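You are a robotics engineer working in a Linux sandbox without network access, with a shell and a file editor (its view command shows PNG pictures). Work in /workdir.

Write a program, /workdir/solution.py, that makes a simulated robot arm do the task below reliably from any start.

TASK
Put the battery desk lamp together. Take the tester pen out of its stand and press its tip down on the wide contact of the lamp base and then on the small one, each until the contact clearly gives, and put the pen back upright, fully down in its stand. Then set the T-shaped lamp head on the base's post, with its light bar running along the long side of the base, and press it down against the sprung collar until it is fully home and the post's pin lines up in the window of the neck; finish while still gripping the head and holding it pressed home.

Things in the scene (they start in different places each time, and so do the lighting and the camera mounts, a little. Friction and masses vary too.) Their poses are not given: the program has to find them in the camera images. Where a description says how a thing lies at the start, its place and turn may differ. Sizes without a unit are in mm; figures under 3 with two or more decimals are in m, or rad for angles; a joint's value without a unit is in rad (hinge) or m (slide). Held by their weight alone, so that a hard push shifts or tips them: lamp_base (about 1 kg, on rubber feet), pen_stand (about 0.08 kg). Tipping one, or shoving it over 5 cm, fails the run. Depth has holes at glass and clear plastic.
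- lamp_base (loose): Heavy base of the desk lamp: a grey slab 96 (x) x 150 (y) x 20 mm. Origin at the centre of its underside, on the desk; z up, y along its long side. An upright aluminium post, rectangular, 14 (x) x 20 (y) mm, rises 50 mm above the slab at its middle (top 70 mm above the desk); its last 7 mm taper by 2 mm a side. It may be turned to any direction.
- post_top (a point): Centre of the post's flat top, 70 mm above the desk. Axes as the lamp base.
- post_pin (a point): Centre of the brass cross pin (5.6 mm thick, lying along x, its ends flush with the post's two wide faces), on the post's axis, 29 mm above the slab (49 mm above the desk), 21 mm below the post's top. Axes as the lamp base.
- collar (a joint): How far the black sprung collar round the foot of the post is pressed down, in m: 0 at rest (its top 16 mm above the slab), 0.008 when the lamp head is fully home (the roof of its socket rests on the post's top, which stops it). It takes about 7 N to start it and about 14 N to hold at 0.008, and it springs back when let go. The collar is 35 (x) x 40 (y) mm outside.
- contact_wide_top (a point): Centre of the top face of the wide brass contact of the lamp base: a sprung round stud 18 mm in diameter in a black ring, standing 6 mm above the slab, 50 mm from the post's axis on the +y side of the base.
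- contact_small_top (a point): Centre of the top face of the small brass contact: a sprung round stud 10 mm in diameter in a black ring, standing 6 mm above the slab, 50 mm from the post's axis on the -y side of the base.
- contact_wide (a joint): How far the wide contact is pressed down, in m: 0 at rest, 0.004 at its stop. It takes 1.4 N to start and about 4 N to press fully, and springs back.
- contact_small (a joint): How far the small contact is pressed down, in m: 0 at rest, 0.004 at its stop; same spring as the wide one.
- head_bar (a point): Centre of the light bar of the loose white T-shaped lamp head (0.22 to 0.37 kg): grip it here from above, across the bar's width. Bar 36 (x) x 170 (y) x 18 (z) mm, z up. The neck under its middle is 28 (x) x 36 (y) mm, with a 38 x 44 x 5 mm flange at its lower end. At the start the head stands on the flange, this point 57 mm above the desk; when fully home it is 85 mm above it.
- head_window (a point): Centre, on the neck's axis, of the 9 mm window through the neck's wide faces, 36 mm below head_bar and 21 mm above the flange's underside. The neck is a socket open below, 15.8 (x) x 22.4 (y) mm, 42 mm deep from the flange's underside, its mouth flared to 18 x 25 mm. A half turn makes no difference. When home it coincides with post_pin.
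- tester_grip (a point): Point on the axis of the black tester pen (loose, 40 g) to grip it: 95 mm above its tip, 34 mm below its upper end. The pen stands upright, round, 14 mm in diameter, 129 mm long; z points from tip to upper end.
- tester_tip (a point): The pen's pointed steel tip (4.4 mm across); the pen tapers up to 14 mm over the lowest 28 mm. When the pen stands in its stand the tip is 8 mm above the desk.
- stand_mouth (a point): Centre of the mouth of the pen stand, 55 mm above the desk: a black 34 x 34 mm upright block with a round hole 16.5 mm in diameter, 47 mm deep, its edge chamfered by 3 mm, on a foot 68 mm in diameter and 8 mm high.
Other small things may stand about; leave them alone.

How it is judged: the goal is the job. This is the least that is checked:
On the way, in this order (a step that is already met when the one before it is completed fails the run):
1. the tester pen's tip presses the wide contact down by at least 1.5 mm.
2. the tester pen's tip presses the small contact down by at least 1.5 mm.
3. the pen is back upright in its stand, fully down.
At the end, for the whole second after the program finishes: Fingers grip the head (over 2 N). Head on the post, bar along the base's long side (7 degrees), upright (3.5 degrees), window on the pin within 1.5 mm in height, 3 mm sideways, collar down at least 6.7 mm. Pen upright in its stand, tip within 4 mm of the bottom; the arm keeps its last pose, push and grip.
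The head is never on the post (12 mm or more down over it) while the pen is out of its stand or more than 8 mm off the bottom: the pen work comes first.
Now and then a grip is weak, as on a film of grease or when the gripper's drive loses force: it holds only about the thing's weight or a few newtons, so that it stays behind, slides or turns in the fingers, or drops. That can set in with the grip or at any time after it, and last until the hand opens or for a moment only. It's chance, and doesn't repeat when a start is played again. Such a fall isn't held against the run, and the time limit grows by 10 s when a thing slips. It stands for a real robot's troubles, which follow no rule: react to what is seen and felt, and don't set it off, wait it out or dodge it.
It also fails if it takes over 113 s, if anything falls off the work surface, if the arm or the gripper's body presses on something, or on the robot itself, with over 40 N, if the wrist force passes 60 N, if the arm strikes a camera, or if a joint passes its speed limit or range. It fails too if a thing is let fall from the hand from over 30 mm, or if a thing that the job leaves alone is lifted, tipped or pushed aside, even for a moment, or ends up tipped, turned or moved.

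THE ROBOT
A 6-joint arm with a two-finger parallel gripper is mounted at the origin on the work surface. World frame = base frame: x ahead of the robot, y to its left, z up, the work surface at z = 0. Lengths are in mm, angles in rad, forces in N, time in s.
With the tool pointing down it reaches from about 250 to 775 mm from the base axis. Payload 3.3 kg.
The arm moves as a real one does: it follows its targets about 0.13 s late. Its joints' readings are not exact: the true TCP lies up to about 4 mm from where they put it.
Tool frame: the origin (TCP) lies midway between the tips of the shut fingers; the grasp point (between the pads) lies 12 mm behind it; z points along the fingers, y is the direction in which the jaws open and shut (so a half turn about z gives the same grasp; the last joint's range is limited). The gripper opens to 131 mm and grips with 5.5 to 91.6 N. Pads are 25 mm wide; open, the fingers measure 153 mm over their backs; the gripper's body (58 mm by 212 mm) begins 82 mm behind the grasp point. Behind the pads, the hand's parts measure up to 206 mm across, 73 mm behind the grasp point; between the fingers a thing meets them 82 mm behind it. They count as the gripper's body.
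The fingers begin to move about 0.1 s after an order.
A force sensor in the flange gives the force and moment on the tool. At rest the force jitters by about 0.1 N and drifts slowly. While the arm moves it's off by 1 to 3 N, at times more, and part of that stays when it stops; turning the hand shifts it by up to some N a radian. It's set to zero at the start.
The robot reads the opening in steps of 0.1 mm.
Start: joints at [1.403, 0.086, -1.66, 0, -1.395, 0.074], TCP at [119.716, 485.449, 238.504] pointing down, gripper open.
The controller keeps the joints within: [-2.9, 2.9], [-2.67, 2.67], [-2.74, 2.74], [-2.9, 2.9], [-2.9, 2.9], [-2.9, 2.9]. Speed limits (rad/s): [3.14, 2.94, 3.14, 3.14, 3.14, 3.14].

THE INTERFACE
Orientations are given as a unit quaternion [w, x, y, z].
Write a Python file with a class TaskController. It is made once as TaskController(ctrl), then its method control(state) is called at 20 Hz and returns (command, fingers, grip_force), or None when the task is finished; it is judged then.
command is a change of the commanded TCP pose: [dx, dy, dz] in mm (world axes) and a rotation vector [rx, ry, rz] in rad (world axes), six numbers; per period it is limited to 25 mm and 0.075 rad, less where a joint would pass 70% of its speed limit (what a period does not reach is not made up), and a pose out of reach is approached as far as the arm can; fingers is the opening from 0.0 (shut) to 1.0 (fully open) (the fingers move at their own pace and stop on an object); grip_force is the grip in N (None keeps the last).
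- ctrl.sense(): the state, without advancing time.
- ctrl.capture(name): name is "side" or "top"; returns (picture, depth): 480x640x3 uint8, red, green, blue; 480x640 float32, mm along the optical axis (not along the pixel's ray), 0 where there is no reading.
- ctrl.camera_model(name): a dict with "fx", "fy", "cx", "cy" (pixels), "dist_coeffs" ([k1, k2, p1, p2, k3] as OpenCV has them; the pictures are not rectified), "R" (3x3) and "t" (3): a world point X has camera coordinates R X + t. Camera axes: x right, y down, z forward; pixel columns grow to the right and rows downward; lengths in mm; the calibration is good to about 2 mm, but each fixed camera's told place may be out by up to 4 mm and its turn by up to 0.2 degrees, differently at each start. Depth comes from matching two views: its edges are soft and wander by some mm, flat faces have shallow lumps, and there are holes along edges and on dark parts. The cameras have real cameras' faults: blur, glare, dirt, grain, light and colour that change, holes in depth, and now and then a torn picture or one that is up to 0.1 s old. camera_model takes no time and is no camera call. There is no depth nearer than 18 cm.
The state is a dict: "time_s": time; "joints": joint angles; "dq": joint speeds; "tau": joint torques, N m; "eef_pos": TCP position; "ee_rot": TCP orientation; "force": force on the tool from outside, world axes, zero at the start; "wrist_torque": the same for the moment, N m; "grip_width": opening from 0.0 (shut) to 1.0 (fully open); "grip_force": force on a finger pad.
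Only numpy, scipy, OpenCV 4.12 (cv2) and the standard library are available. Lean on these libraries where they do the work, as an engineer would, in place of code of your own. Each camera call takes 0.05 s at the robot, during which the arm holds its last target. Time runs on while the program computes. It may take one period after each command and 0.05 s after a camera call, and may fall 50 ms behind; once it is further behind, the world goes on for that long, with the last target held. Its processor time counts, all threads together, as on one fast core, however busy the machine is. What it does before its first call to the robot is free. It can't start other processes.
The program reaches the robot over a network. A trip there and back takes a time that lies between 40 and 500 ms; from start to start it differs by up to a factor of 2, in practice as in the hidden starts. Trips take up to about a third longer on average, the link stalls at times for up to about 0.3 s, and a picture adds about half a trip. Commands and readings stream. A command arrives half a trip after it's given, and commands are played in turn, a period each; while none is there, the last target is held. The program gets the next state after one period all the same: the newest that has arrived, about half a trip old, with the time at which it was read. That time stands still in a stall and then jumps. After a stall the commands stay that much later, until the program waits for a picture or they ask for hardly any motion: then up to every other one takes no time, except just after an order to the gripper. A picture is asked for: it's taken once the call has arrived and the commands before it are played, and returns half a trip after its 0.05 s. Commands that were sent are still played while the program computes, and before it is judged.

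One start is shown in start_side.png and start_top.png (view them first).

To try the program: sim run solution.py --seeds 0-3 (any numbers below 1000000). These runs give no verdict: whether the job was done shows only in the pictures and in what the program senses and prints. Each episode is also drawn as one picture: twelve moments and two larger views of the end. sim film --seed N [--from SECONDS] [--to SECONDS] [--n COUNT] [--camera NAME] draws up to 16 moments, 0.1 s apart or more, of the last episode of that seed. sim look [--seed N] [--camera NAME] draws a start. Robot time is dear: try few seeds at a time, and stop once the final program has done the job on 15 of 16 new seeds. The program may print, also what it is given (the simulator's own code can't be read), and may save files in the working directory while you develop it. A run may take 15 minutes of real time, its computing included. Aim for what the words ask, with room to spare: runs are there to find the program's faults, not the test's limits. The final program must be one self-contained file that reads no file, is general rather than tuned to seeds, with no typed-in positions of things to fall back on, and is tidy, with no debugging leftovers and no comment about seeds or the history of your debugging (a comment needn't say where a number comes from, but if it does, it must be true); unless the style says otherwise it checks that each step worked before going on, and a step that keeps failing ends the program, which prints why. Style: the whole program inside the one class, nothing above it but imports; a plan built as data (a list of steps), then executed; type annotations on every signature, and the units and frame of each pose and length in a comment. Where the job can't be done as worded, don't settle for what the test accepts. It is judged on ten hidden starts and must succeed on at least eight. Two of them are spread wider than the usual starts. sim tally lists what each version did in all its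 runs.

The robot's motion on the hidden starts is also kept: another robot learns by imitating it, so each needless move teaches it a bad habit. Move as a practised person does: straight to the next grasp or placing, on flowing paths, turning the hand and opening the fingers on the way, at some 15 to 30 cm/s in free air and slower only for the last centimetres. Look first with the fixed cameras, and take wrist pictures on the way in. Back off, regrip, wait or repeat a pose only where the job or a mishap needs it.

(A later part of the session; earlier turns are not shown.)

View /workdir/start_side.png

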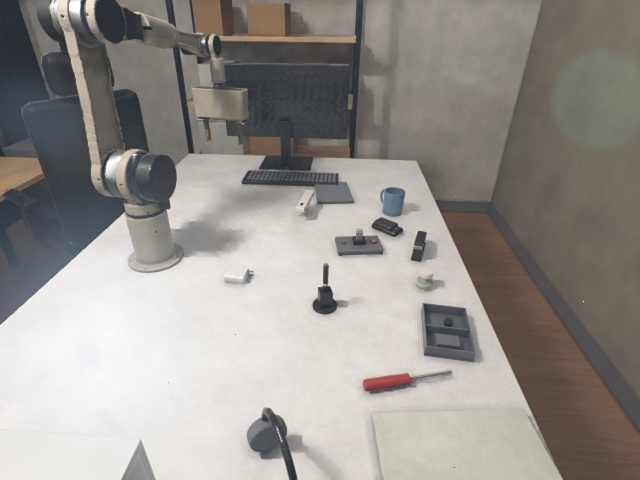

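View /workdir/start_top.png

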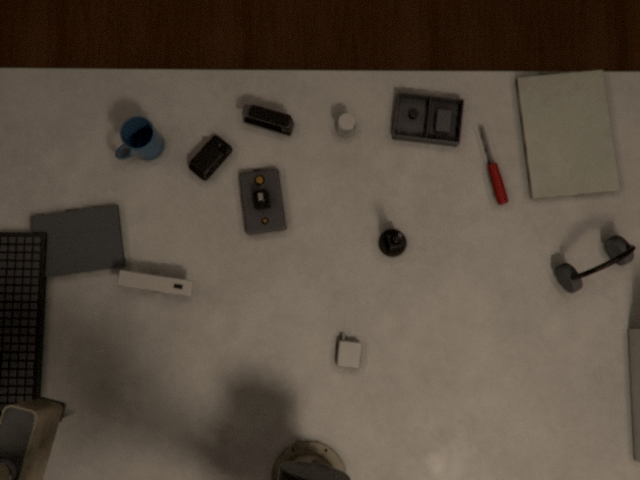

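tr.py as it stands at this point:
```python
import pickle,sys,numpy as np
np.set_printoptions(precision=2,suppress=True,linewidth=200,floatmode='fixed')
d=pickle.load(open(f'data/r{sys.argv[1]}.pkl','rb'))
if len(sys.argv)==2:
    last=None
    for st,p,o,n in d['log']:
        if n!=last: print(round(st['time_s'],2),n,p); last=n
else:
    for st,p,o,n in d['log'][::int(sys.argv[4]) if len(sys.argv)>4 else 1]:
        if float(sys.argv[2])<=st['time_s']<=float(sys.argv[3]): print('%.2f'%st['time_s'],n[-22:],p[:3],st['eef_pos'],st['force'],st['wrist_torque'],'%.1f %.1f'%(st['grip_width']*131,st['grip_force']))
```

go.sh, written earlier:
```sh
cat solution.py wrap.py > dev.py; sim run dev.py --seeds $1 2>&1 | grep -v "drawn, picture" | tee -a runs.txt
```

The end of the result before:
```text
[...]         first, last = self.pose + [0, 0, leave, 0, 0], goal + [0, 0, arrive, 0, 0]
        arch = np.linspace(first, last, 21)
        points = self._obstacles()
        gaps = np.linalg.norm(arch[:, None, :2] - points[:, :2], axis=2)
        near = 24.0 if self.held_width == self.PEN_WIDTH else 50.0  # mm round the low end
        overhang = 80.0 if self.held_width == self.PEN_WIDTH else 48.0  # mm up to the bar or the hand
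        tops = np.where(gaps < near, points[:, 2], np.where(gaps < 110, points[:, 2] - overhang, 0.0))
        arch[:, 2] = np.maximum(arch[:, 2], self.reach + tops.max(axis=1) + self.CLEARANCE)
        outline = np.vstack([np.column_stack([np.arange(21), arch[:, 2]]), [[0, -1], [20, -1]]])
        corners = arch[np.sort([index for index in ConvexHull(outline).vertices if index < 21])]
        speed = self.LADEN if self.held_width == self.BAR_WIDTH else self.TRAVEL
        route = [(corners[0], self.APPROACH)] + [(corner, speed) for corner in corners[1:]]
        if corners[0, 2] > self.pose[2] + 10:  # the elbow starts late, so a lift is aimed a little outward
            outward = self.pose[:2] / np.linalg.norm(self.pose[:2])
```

```bash
cd /workdir && cat -n solution.py | sed -n 1,430p
```

```bash
cd /workdir && cat -n solution.py | sed -n 431,900p
```

```bash
cd /workdir && python3 tr.py 27091928895 27 36 2; cat go.sh wrap.py t14.py; ls data | wc -l
```

```text
     1	from collections.abc import Callable, Generator
     2	from contextlib import suppress
     3	from typing import Any, NamedTuple
     4	
     5	import cv2
     6	import numpy as np
     7	from scipy import ndimage, optimize
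     8	from scipy.spatial import ConvexHull
     9	from scipy.spatial.transform import Rotation
    10	
    11	
    12	class TaskController:
    13	    """Tests the lamp base's two contacts with the pen, then presses the lamp head home.
    14	
    15	    Lengths are in mm, angles in rad, forces in N and times in s. Two frames are used:
    16	      desk frame: the world frame as the top camera sees it; things are located in it.
    17	      arm frame:  the world frame as the joint readings give it; the hand is commanded in it.
    18	    They differ by a few mm, which is measured by finding the hand in the top picture.
    19	    A pose is [x, y, z, yaw, tilt] of the TCP in the arm frame: yaw is the heading of the
    20	    tool's x axis, tilt a turn about the jaw axis (0 = fingers straight down).
    21	    """
    22	
    23	    Motion = Generator[np.ndarray, None, Any]  # yields one command a period
    24	    Route = list[tuple[np.ndarray, float]]  # (pose, speed in mm/s on the way to it)
    25	
    26	    class Mishap(Exception):
    27	        """A step did not have the effect it should."""
    28	
    29	    class Step(NamedTuple):
    30	        name: str
    31	        action: Callable
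    32	        recovery: Callable | None  # run before the action is tried again
    33	
    34	    class View(NamedTuple):
    35	        camera: dict  # the camera's model
    36	        colour: np.ndarray  # RGB picture
    37	        height: np.ndarray  # mm above the desk, per pixel
    38	
    39	    PERIOD = 0.05  # s
    40	    LAG = 0.45  # s from giving a command to reading its effect
    41	    TRIES = 4
    42	    TRAVEL, LADEN, APPROACH, CREEP = 270.0, 210.0, 130.0, 3.0  # mm/s
    43	    TURN_RATE, TILT_RATE = 1.1, 0.6  # rad/s
    44	    STIFFNESS = 11.0  # N/mm, of the arm pushing down
    45	    SAG = 0.4  # mm by which the arm rests above its target
    46	    SPLAY = 0.08  # mm/N by which pushing down bends the arm outward
    47	    LIFT_LEAD = 2.2  # mm
    48	    CLEARANCE = 24.0  # mm kept over things on the way
    49	    FULL_OPENING = 131.0  # mm
    50	
    51	    # The hand's grey top plate, tool frame, mm: half sizes along x and y, height over the TCP.
    52	    PLATE_HALF, PLATE_HEIGHT = (24.8, 101.3), 201.0
    53	
    54	    # Heights above the desk, mm.
    55	    SLAB_TOP, CONTACT_TOP, POST_TOP = 20.0, 26.0, 70.0
    56	    HOLE_BOTTOM, STAND_MOUTH, PEN_TOP = 8.0, 55.0, 137.0
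    57	    BAR_TOP, FLANGE_ON_COLLAR, FLANGE_HOME = 66.0, 36.0, 28.0
    58	    PEN_GRASP, HEAD_GRASP = 91.0, 42.0  # of the TCP
    59	
    60	    CONTACT_OFFSET = 50.0  # mm from the post, along the base
    61	    CONTACT_TRAVEL = 4.0  # mm
    62	    SWITCH_OFFSET = 55.0  # mm from the bar's centre to the black switch on it
    63	    PEN_WIDTH, BAR_WIDTH = 14.0, 36.0  # mm
    64	    PEN_GRIP, HEAD_GRIP = 18.0, 45.0  # N
    65	    CONTACT_PUSH, HOME_PUSH = 5.5, 22.0  # N, well over what the springs take
    66	    HEAD_WEIGHT = 3.0  # N, roughly
    67	    LYING_PEN_GRASP = 85.0  # mm from its tip at which a fallen pen is gripped
    68	    WINDOW_HEIGHT = 21.0  # mm from the flange's underside; a fallen head is gripped there
    69	    LYING_TILT = 0.42  # rad by which the hand leans over a fallen thing's upper end
    70	
    71	    # Search grid over the desk, desk frame, mm.
    72	    GRID_CENTRE, GRID_HALF, GRID_STEP = (400.0, 0.0), (440.0, 720.0), 4.0
    73	
    74	    def __init__(self, ctrl: Any) -> None:
    75	        self.ctrl = ctrl
    76	        self.state: dict = {}
    77	        self.attempt = 0  # failures of the present step
    78	
    79	        # The arm and the hand.
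    80	        self.pose = np.zeros(5)  # last commanded pose
    81	        self.parked = np.zeros(5)  # the starting pose, out of the cameras' way
    82	        self.opening = self.FULL_OPENING  # commanded, mm
    83	        self.grip = self.PEN_GRIP  # commanded, N
    84	        self.tare = np.zeros(3)  # force reading with nothing touching, world axes, N
    85	        self.shift = np.zeros(2)  # desk frame minus arm frame, xy, mm
    86	        self.shift_doubt = 64.0 * np.eye(2)  # its covariance, mm^2
    87	
    88	        # What the hand holds.
    89	        self.held_width: float | None = None  # mm; None for nothing
    90	        self.gripped_at = np.zeros(5)  # pose in which it was gripped
    91	        self.reach = 0.0  # arm frame z of the TCP at which its low end would meet the desk, mm
    92	        self.in_hand = np.zeros(2)  # its low end from the TCP, along and across the yaw, mm
    93	        self.slipped = False  # whether this grip has been weak
    94	
    95	        # The things, desk frame, mm and rad.
    96	        self.base = np.zeros(3)  # x, y and heading towards the wide contact
    97	        self.stand = np.zeros(2)  # x, y
    98	        self.head = np.zeros(3)  # x, y and heading of the bar
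    99	        self.head_home = np.zeros(2)  # x, y where the head first stood
   100	        self.head_level = 0.0  # height of the flange where the head rests
   101	        self.clutter = np.zeros((0, 3))  # points on all else that stands about
   102	        self.first_view: Any = None  # the top view before anything was moved
   103	        self.side_error = 0.0  # x at which the side camera sees the pen, less its true x
   104	        self.pen_contrast = 0.0  # how clearly the side camera sees the pen
   105	
   106	        self.plan = [
   107	            self.Step("find the things", self._survey, None),
   108	            self.Step("take the pen", self._take_pen, self._rescue_pen),
   109	            self.Step("press the wide contact", self._press_wide, self._retake_pen),
   110	            self.Step("press the small contact", self._press_small, self._retake_pen),
   111	            self.Step("put the pen back", self._stow_pen, self._rescue_pen),
   112	            self.Step("take the head", self._take_head, self._rescue_head),
   113	            self.Step("set the head on the post", self._mount_head, self._retake_head),
   114	            self.Step("press the head home", self._press_head, self._regrip_on_post),
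   115	        ]
   116	        self.commands = self._execute()
   117	
   118	    def control(self, state: dict) -> tuple[np.ndarray, float, float] | None:
   119	        self.state = state
   120	        command = next(self.commands, None)
   121	        if command is None:
   122	            return None
   123	        return command, self.opening / self.FULL_OPENING, self.grip
   124	
   125	    def _execute(self) -> Motion:
   126	        self.pose = self._measured_pose()
   127	        self.parked = self.pose.copy()
   128	        for step in self.plan:
   129	            for self.attempt in range(self.TRIES):
   130	                try:
   131	                    if self.attempt and step.recovery:
   132	                        yield from step.recovery()
   133	                    yield from step.action()
   134	                    break
   135	                except self.Mishap as mishap:
   136	                    print(f"{self.state['time_s']:.1f} s, trying to {step.name}: {mishap}")
   137	            else:
   138	                print(f"Giving up: could not {step.name} in {self.TRIES} tries.")
   139	                return
   140	        print("The lamp is assembled.")
   141	
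   142	    # ------------------------------------------------------------------ steps
   143	
   144	    def _survey(self) -> Motion:
   145	        view = self.first_view = self._view("top")
   146	        self.base = self._find_base(view)
   147	        self.stand = self._find_stand(view)
   148	        self.head, self.head_level = self._find_head(view)
   149	        self.head_home = self.head[:2]
   150	        points = np.dstack([*self._grid(), self._grid_map(view, view.height, 40.0)]).reshape(-1, 3)
   151	        other = ((np.linalg.norm(points[:, :2] - self.stand, axis=1) > 60)
   152	                 & (self._box(*(points[:, :2] - self.head[:2]).T, (85, 18), self.head[2]) > 20))
   153	        self.clutter = points[other & (points[:, 2] > 14) & (points[:, 2] < 150)]
   154	        self.side_error, _, self.pen_contrast = self._sight_pen(np.array([*self.stand, self.PEN_TOP]), 0.03)
   155	        print('pen', round(self.side_error, 1), round(self.pen_contrast, 2))
   156	        yield from ()
   157	
   158	    def _take_pen(self) -> Motion:
   159	        self.opening, self.grip = 45.0, self.PEN_GRIP
   160	        if np.trace(self.shift_doubt) > 20:
   161	            yield from self._travel(np.array([*self.stand, self.PEN_TOP + 18, 0.0, 0.0]), 0.0, 10.0)
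   162	            yield from self._wait(0.15)
   163	            self._locate_hand(self._view("top"))
   164	        grasp = self._pose_over(self.stand, self.PEN_GRASP, 0.0)
   165	        if self._is_over(grasp, 15.0):
   166	            entry = grasp + [0, 0, max(0.0, self.pose[2] - grasp[2]) / 2, 0, 0]
   167	            yield from self._move([(entry, self.APPROACH), (grasp, self.APPROACH)])
   168	        else:
   169	            yield from self._travel(grasp, 0.0, self.PEN_TOP + 15 - self.PEN_GRASP)
   170	        yield from self._close_on(self.PEN_WIDTH, self.PEN_GRASP - self.HOLE_BOTTOM)
   171	
   172	    def _press_wide(self) -> Motion:
   173	        yield from self._press_contact(1)
   174	        stand_in_arm_frame = self.stand - self.shift
   175	        self._locate_hand(self._view("top"))
   176	        self.stand = stand_in_arm_frame + self.shift  # the pen goes back exactly where it came from
   177	
   178	    def _press_small(self) -> Motion:
   179	        yield from self._press_contact(-1)
   180	
   181	    def _press_contact(self, side: int) -> Motion:
   182	        """Presses the wide (+1) or the small (-1) contact to its stop."""
   183	        top = self.reach + self.CONTACT_TOP
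   184	        stop = top - self.CONTACT_TRAVEL
   185	        yield from self._travel(self._pose_over(self._contact(side), top + 5, 0.0), 15.0, 18.0)
   186	        trace = yield from self._feel_down([(top + 1, 16.0), (stop, 10.0)], top + 3, stop - 2, self.CONTACT_PUSH)
   187	        touching = trace[(trace[:, 0] < top + 3) & (trace[:, 1] > 1.0), 0]
   188	        print('press', (trace[-1] - [stop, 0]).round(1), np.ptp(touching).round(1) if len(touching) else 0)
   189	        if trace[-1, 1] < self.CONTACT_PUSH:
   190	            raise self.Mishap("the pen met no stop")
   191	        if len(touching) < 3 or np.ptp(touching) < 1.6:
   192	            raise self.Mishap("the contact did not give")
   193	
   194	    def _stow_pen(self) -> Motion:
   195	        if self.held_width is None:  # a rescue has put it back
   196	            return
   197	        mouth = self._pose_over(self.stand, self.reach + self.STAND_MOUTH - 5, 0.0)
   198	        yield from self._travel(mouth, 15.0, 22.0)
   199	        yield from self._lower_pen(55.0, mouth[2] - 12)
   200	
   201	    def _lower_pen(self, speed: float, clear: float) -> Motion:
   202	        """Lowers the pen (mm/s) to the bottom of the hole and lets go; `clear` as in _feel_down."""
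   203	        bottom = self.reach + self.HOLE_BOTTOM
   204	        trace = yield from self._feel_down([(bottom + 5, speed), (bottom - 0.2, 18.0)], clear, bottom - 3, 2.0)
   205	        print('stow', (trace[-1] - [bottom, 0]).round(1))
   206	        if trace[-1, 0] > bottom + 33:
   207	            raise self.Mishap("the pen did not go into the hole")
   208	        yield from self._release(45.0)
   209	
   210	    def _take_head(self) -> Motion:
   211	        self.opening, self.grip = 66.0, self.HEAD_GRIP
   212	        yaw = self._head_yaw()
   213	        grasp = self._pose_over(self.head[:2], self.head_level + self.HEAD_GRASP, yaw)
   214	        if not self._is_over(grasp, 6.0):
   215	            yield from self._travel(grasp, 0.0, self.BAR_TOP + 12 - self.HEAD_GRASP)
   216	        yield from self._wait(0.1)
   217	        self.opening = 0.0
   218	        yield from self._wait(0.05)
   219	        self.tare = self.state["force"] - [0, 0, self.HEAD_WEIGHT]
   220	        view = self._view("top")  # taken while the fingers close
   221	        self._locate_hand(view)
   222	        if not (self._pen_stands(view, self.stand) or self._pen_shows()):
   223	            raise self.Mishap("the pen is not standing in its stand")
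   224	        yield from self._close_on(self.BAR_WIDTH, self.HEAD_GRASP)
   225	        self.in_hand = np.array([(self.head[:2] - self.shift - self.pose[:2]) @ self._axes(yaw)[0], 0.0])
   226	
   227	    def _mount_head(self) -> Motion:
   228	        """Lowers the socket over the post until the flange meets the collar."""
   229	        if self.head_level == self.FLANGE_ON_COLLAR:  # it fell onto the post and was gripped there
   230	            return
   231	        yaw = self._nearest_yaw(self.base[2], self.base[:2], self.pose[3])
   232	        post = self.reach + self.POST_TOP
   233	        yield from self._travel(self._pose_over(self.base[:2], post + 22, yaw), 12.0, 4.0)
   234	        yield from self._wait(0.15)
   235	        view = self._view("top")
   236	        self._locate_hand(view)
   237	        gap = 20.0 if self.slipped or self._bar_has_sunk(view) else 3.0
   238	        yield from self._move([(self._pose_over(self.base[:2], post + gap, yaw), 60.0)])
   239	        collar = self.reach + self.FLANGE_ON_COLLAR
   240	        legs = [(post - 6, 10.0), (collar - 7, 20.0)]
   241	        trace = yield from self._feel_down(legs, post + gap - 1.5, collar - 4, 5.0, ease=False)
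   242	        print('mount', gap, (trace[-1] - [collar, 0]).round(1))
   243	        if trace[-1, 0] > collar + 23:
   244	            yield from self._move([(self.pose + [0, 0, 15, 0, 0], self.APPROACH)])
   245	            raise self.Mishap("the socket did not slide onto the post")
   246	        self.reach = trace[-1, 0] - self.FLANGE_ON_COLLAR
   247	
   248	    def _press_head(self) -> Motion:
   249	        home = self.reach + self.FLANGE_HOME
   250	        trace = yield from self._feel_down([(home - 1.8, 14.0)], np.inf, home - 3, self.HOME_PUSH)
   251	        if trace[-1, 1] < self.HOME_PUSH:
   252	            raise self.Mishap("the bar slid in the fingers")
   253	        if trace[-1, 0] > home + 2:
   254	            raise self.Mishap("the head stuck before it was home")
   255	        yield from self._wait(self.LAG)
   256	        print('seat', (trace[-1] - [home, 0]).round(1), (self.state['force'] - self.tare).round(1))
   257	        if self.state["force"][2] - self.tare[2] < self.HOME_PUSH - 4 or self._grip_is_weak():
   258	            raise self.Mishap("the push did not hold")
   259	
   260	    # ------------------------------------------------------------------ recoveries
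   261	
   262	    def _retake_pen(self) -> Motion:
   263	        yield from self._rescue_pen()
   264	        yield from self._take_pen()
   265	
   266	    def _rescue_pen(self) -> Motion:
   267	        """Gets the pen back into its stand, wherever it is, and leaves the hand open."""
   268	        yield from self._settle()
   269	        if self.held_width is None:
   270	            yield from self._release(45.0)
   271	        else:
   272	            yield from self._put_down()
   273	        if self.attempt > 1 or not (self._is_over(self._pose_over(self.stand, 0.0, 0.0), 15.0)
   274	                                    and self.pose[2] < self.PEN_TOP or self._pen_shows()):
   275	            yield from self._look_again()
   276	
   277	    def _put_down(self) -> Motion:
   278	        """Puts the held thing back where it was taken from, and lets go."""
   279	        if self.held_width == self.PEN_WIDTH and self.gripped_at[4] == 0:
   280	            yield from self._return_pen()
   281	            return
   282	        if self._is_over(self.gripped_at, 12.0):
   283	            yield from self._move([(self.gripped_at, 30.0)])
   284	        else:
   285	            yield from self._travel(self.gripped_at + [0, 0, 26, 0, 0], 0.0, 5.0)
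   286	            yield from self._feel_down([(self.gripped_at[2], 12.0)], self.pose[2] - 2, self.gripped_at[2] + 1, 5.0)
   287	        yield from self._release(self.held_width + 30)
   288	
   289	    def _return_pen(self) -> Motion:
   290	        """Puts back a pen that may have slid and turned in the fingers."""
   291	        over = self._pose_over(self.stand, self.reach + self.STAND_MOUTH + 40, 0.0)
   292	        if not self._is_over(over, 4.0) or self.pose[2] > self.reach + self.STAND_MOUTH - 20:
   293	            yield from self._travel(over, 0.0, 5.0)
   294	            yield from self._wait(0.25)
   295	            offset, lean, contrast = self._sight_pen(np.array([*(self.pose[:2] + self.shift), self.pose[2]]), 0.5)
   296	            print('held pen', offset - self.side_error, lean, contrast)
   297	            if contrast > max(0.2, 0.4 * self.pen_contrast):
   298	                self.in_hand = np.array([(offset - self.side_error) * np.cos(lean), 0.0])
   299	                upright = self._pose_over(self.stand, over[2], 0.0) + [0, 0, 0, 0, lean]
   300	                yield from self._move([(upright, 60.0)])
   301	        yield from self._lower_pen(35.0, self.pose[2] - 4)
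   302	
   303	    def _look_again(self) -> Motion:
   304	        """Clears the top camera's view, finds the things anew and stands up what has fallen."""
   305	        yield from self._travel(self.parked, 0.0, 0.0)
   306	        yield from self._settle()
   307	        view = self._view("top")
   308	        self.stand = self._fit_stand(view, self._stand_candidates(view, self.stand)[0])
   309	        try:
   310	            self.base = self._find_base(view)
   311	        except self.Mishap:
   312	            print("Something hides the base; its last known place is kept.")
   313	        if not self._pen_stands(view, self.stand) and not self._pen_shows():
   314	            yield from self._stand_pen_up(*self._find_lying_pen(view))
   315	        try:
   316	            self.head, self.head_level = self._find_head(view)
   317	        except self.Mishap:
   318	            yield from self._stand_head_up(*self._find_lying_head(view))
   319	
   320	    def _reach_over(self, spot: np.ndarray, z: float, heading: float) -> Motion:
   321	        """Brings the TCP to height z over a desk frame xy, the hand leaning towards a heading."""
   322	        yaw = self._nearest_yaw(heading, spot, np.arctan2(spot[1], spot[0]))
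   323	        lean = np.sign(np.cos(yaw - heading)) * self.LYING_TILT
   324	        yield from self._travel(self._pose_over(spot, z, yaw) + [0, 0, 0, 0, lean], 0.0, 30.0)
   325	        yield from self._settle()
   326	
   327	    def _turn_upright(self, spot: np.ndarray, height: float) -> Motion:
   328	        """Turns a thing picked up lying by a quarter turn while carrying its low end to a height
   329	        (mm) over a desk frame xy. The hand ends up leaning sideways, away from the base."""
   330	        sense, bearing = np.sign(self.pose[4]), np.arctan2(spot[1], spot[0])
   331	        away = np.sign(self._axes(bearing)[1] @ (spot - self.base[:2]))
   332	        over = self._pose_over(spot, self.reach + height, bearing - sense * away * np.pi / 2)
   333	        over[4] = self.pose[4] - sense * np.pi / 2
   334	        yield from self._travel(over, 150.0, max(15.0, 100.0 - height))
   335	        yield from self._settle()
   336	        yield from self._move([(over, 40.0)])
   337	
   338	    def _stand_pen_up(self, tip: np.ndarray, heading: float, level: float) -> Motion:
   339	        """Puts a pen back that lies at a height `level` (mm) from its tip (desk frame xy) along a
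   340	        heading. The fingers feel for the desk, as the pen is thin."""
   341	        self.opening, self.grip = 36.0, 2 * self.PEN_GRIP
   342	        yield from self._reach_over(tip + self.LYING_PEN_GRASP * self._axes(heading)[0], level + 20, heading)
   343	        trace = yield from self._feel_down([(level + 2, 7.0)], level + 15, level - 2, 2.5)
   344	        yield from self._move([(self.pose + [0, 0, trace[-1, 0] + 0.6 - self.pose[2], 0, 0], 20.0)])
   345	        yield from self._close_on(self.PEN_WIDTH, self.LYING_PEN_GRASP)
   346	        self.slipped = True  # carry on if the grip weakens: the pen then swings tip down, as wanted
   347	        yield from self._turn_upright(self.stand, self.STAND_MOUTH + 15)
   348	        yield from self._lower_pen(25.0, self.pose[2] - 6)
   349	
   350	    def _stand_head_up(self, window: np.ndarray, heading: float) -> Motion:
   351	        """Takes a head that lies on its side by the neck, at the window (desk frame xy; the
   352	        heading points to the bar), and stands it where it first stood."""
   353	        self.opening, self.grip = 58.0, 1.5 * self.HEAD_GRIP
   354	        yield from self._reach_over(window - 2 * self._axes(heading)[0], 42.0, heading)
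   355	        trace = yield from self._feel_down([(13.0, 12.0)], 39.0, 14.5, 5.0)
   356	        if trace[-1, 0] > 20:
   357	            raise self.Mishap("the fingers do not get round the neck")
   358	        yield from self._close_on(self.BAR_WIDTH, self.WINDOW_HEIGHT - 2)
   359	        yield from self._turn_upright(self.head_home, 12.0)
   360	        yield from self._feel_down([(self.reach - 2, 8.0)], self.reach + 7, self.reach - 7, 4.0)
   361	        yield from self._release(58.0)
   362	        yield from self._wait(0.2)
   363	        back = self._orientation(self.pose).apply([0, 0, -70.0])
   364	        yield from self._move([(self.pose + [*back, 0, 0], 70.0)])
   365	        self.head, self.head_level = np.array([*self.head_home, self.pose[3] + np.pi / 2]), 0.0
   366	
   367	    def _retake_head(self) -> Motion:
   368	        yield from self._rescue_head()
   369	        yield from self._take_head()
   370	
   371	    def _rescue_head(self) -> Motion:
   372	        """Sets the head down if it is still held, and finds it again unless it never left."""
   373	        yield from self._settle()
   374	        stayed = self.held_width == self.BAR_WIDTH and self._is_over(self.gripped_at, 12.0)
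   375	        if self.held_width is None:
   376	            yield from self._release(66.0)
   377	        else:
   378	            yield from self._put_down()
   379	        if not stayed or self.attempt > 1:
   380	            yield from self._look_again()
   381	
   382	    def _regrip_on_post(self) -> Motion:
   383	        """Lets the collar lift the head, which the post now holds, and grips the bar afresh."""
   384	        yield from self._release(48.0)
   385	        grasp = self.pose.copy()
   386	        grasp[2] = self.HEAD_GRASP + self.FLANGE_ON_COLLAR
   387	        yield from self._move([(grasp, 40.0)])
   388	        yield from self._close_on(self.BAR_WIDTH, self.HEAD_GRASP + self.SAG)
   389	
   390	    # ------------------------------------------------------------------ geometry
   391	
   392	    def _contact(self, side: int) -> np.ndarray:
   393	        """Desk frame xy of the wide (+1) or the small (-1) contact."""
   394	        return self.base[:2] + side * self.CONTACT_OFFSET * self._axes(self.base[2])[0]
   395	
   396	    @staticmethod
   397	    def _axes(yaw: float) -> np.ndarray:
   398	        """Rows: the unit vectors along and across a heading."""
   399	        return np.array([[np.cos(yaw), np.sin(yaw)], [-np.sin(yaw), np.cos(yaw)]])
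   400	
   401	    @staticmethod
   402	    def _orientation(pose: np.ndarray) -> Rotation:
   403	        return Rotation.from_euler("ZYX", [pose[3], pose[4], np.pi])
   404	
   405	    def _measured_pose(self) -> np.ndarray:
   406	        yaw, tilt, _ = Rotation.from_quat(self.state["ee_rot"], scalar_first=True).as_euler("ZYX")
   407	        yaw += 2 * np.pi * np.round((self.pose[3] - yaw) / (2 * np.pi))
   408	        return np.array([*self.state["eef_pos"], yaw, tilt])
   409	
   410	    def _pose_over(self, spot: np.ndarray, z: float, yaw: float) -> np.ndarray:
   411	        """Pose at height z that has the held thing (or the TCP) over a desk frame xy."""
   412	        return np.array([*(spot - self.shift - self.in_hand @ self._axes(yaw)), z, yaw, 0.0])
   413	
   414	    @staticmethod
   415	    def _yaw_choices(heading: float, spot: np.ndarray) -> list[float]:
   416	        """Yaws along a heading, either way round, that the last joint allows at a desk xy."""
   417	        bearing = np.arctan2(spot[1], spot[0])
   418	        return [yaw for yaw in heading + np.pi * np.arange(-4, 5) if abs(yaw - bearing) < 2.6]
   419	
   420	    def _nearest_yaw(self, heading: float, spot: np.ndarray, near: float) -> float:
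   421	        choices = np.array(self._yaw_choices(heading, spot))
   422	        return choices[np.abs(choices - near).argmin()]
   423	
   424	    def _head_yaw(self) -> float:
   425	        """Yaw in which to take the head so that taking and seating it need the least turning."""
   426	        options = [(abs(take - self.pose[3]) + abs(seat - take), take)
   427	                   for take in self._yaw_choices(self.head[2], self.head[:2])
   428	                   for seat in self._yaw_choices(self.base[2], self.base[:2])]
   429	        return min(options)[1]
   430
```

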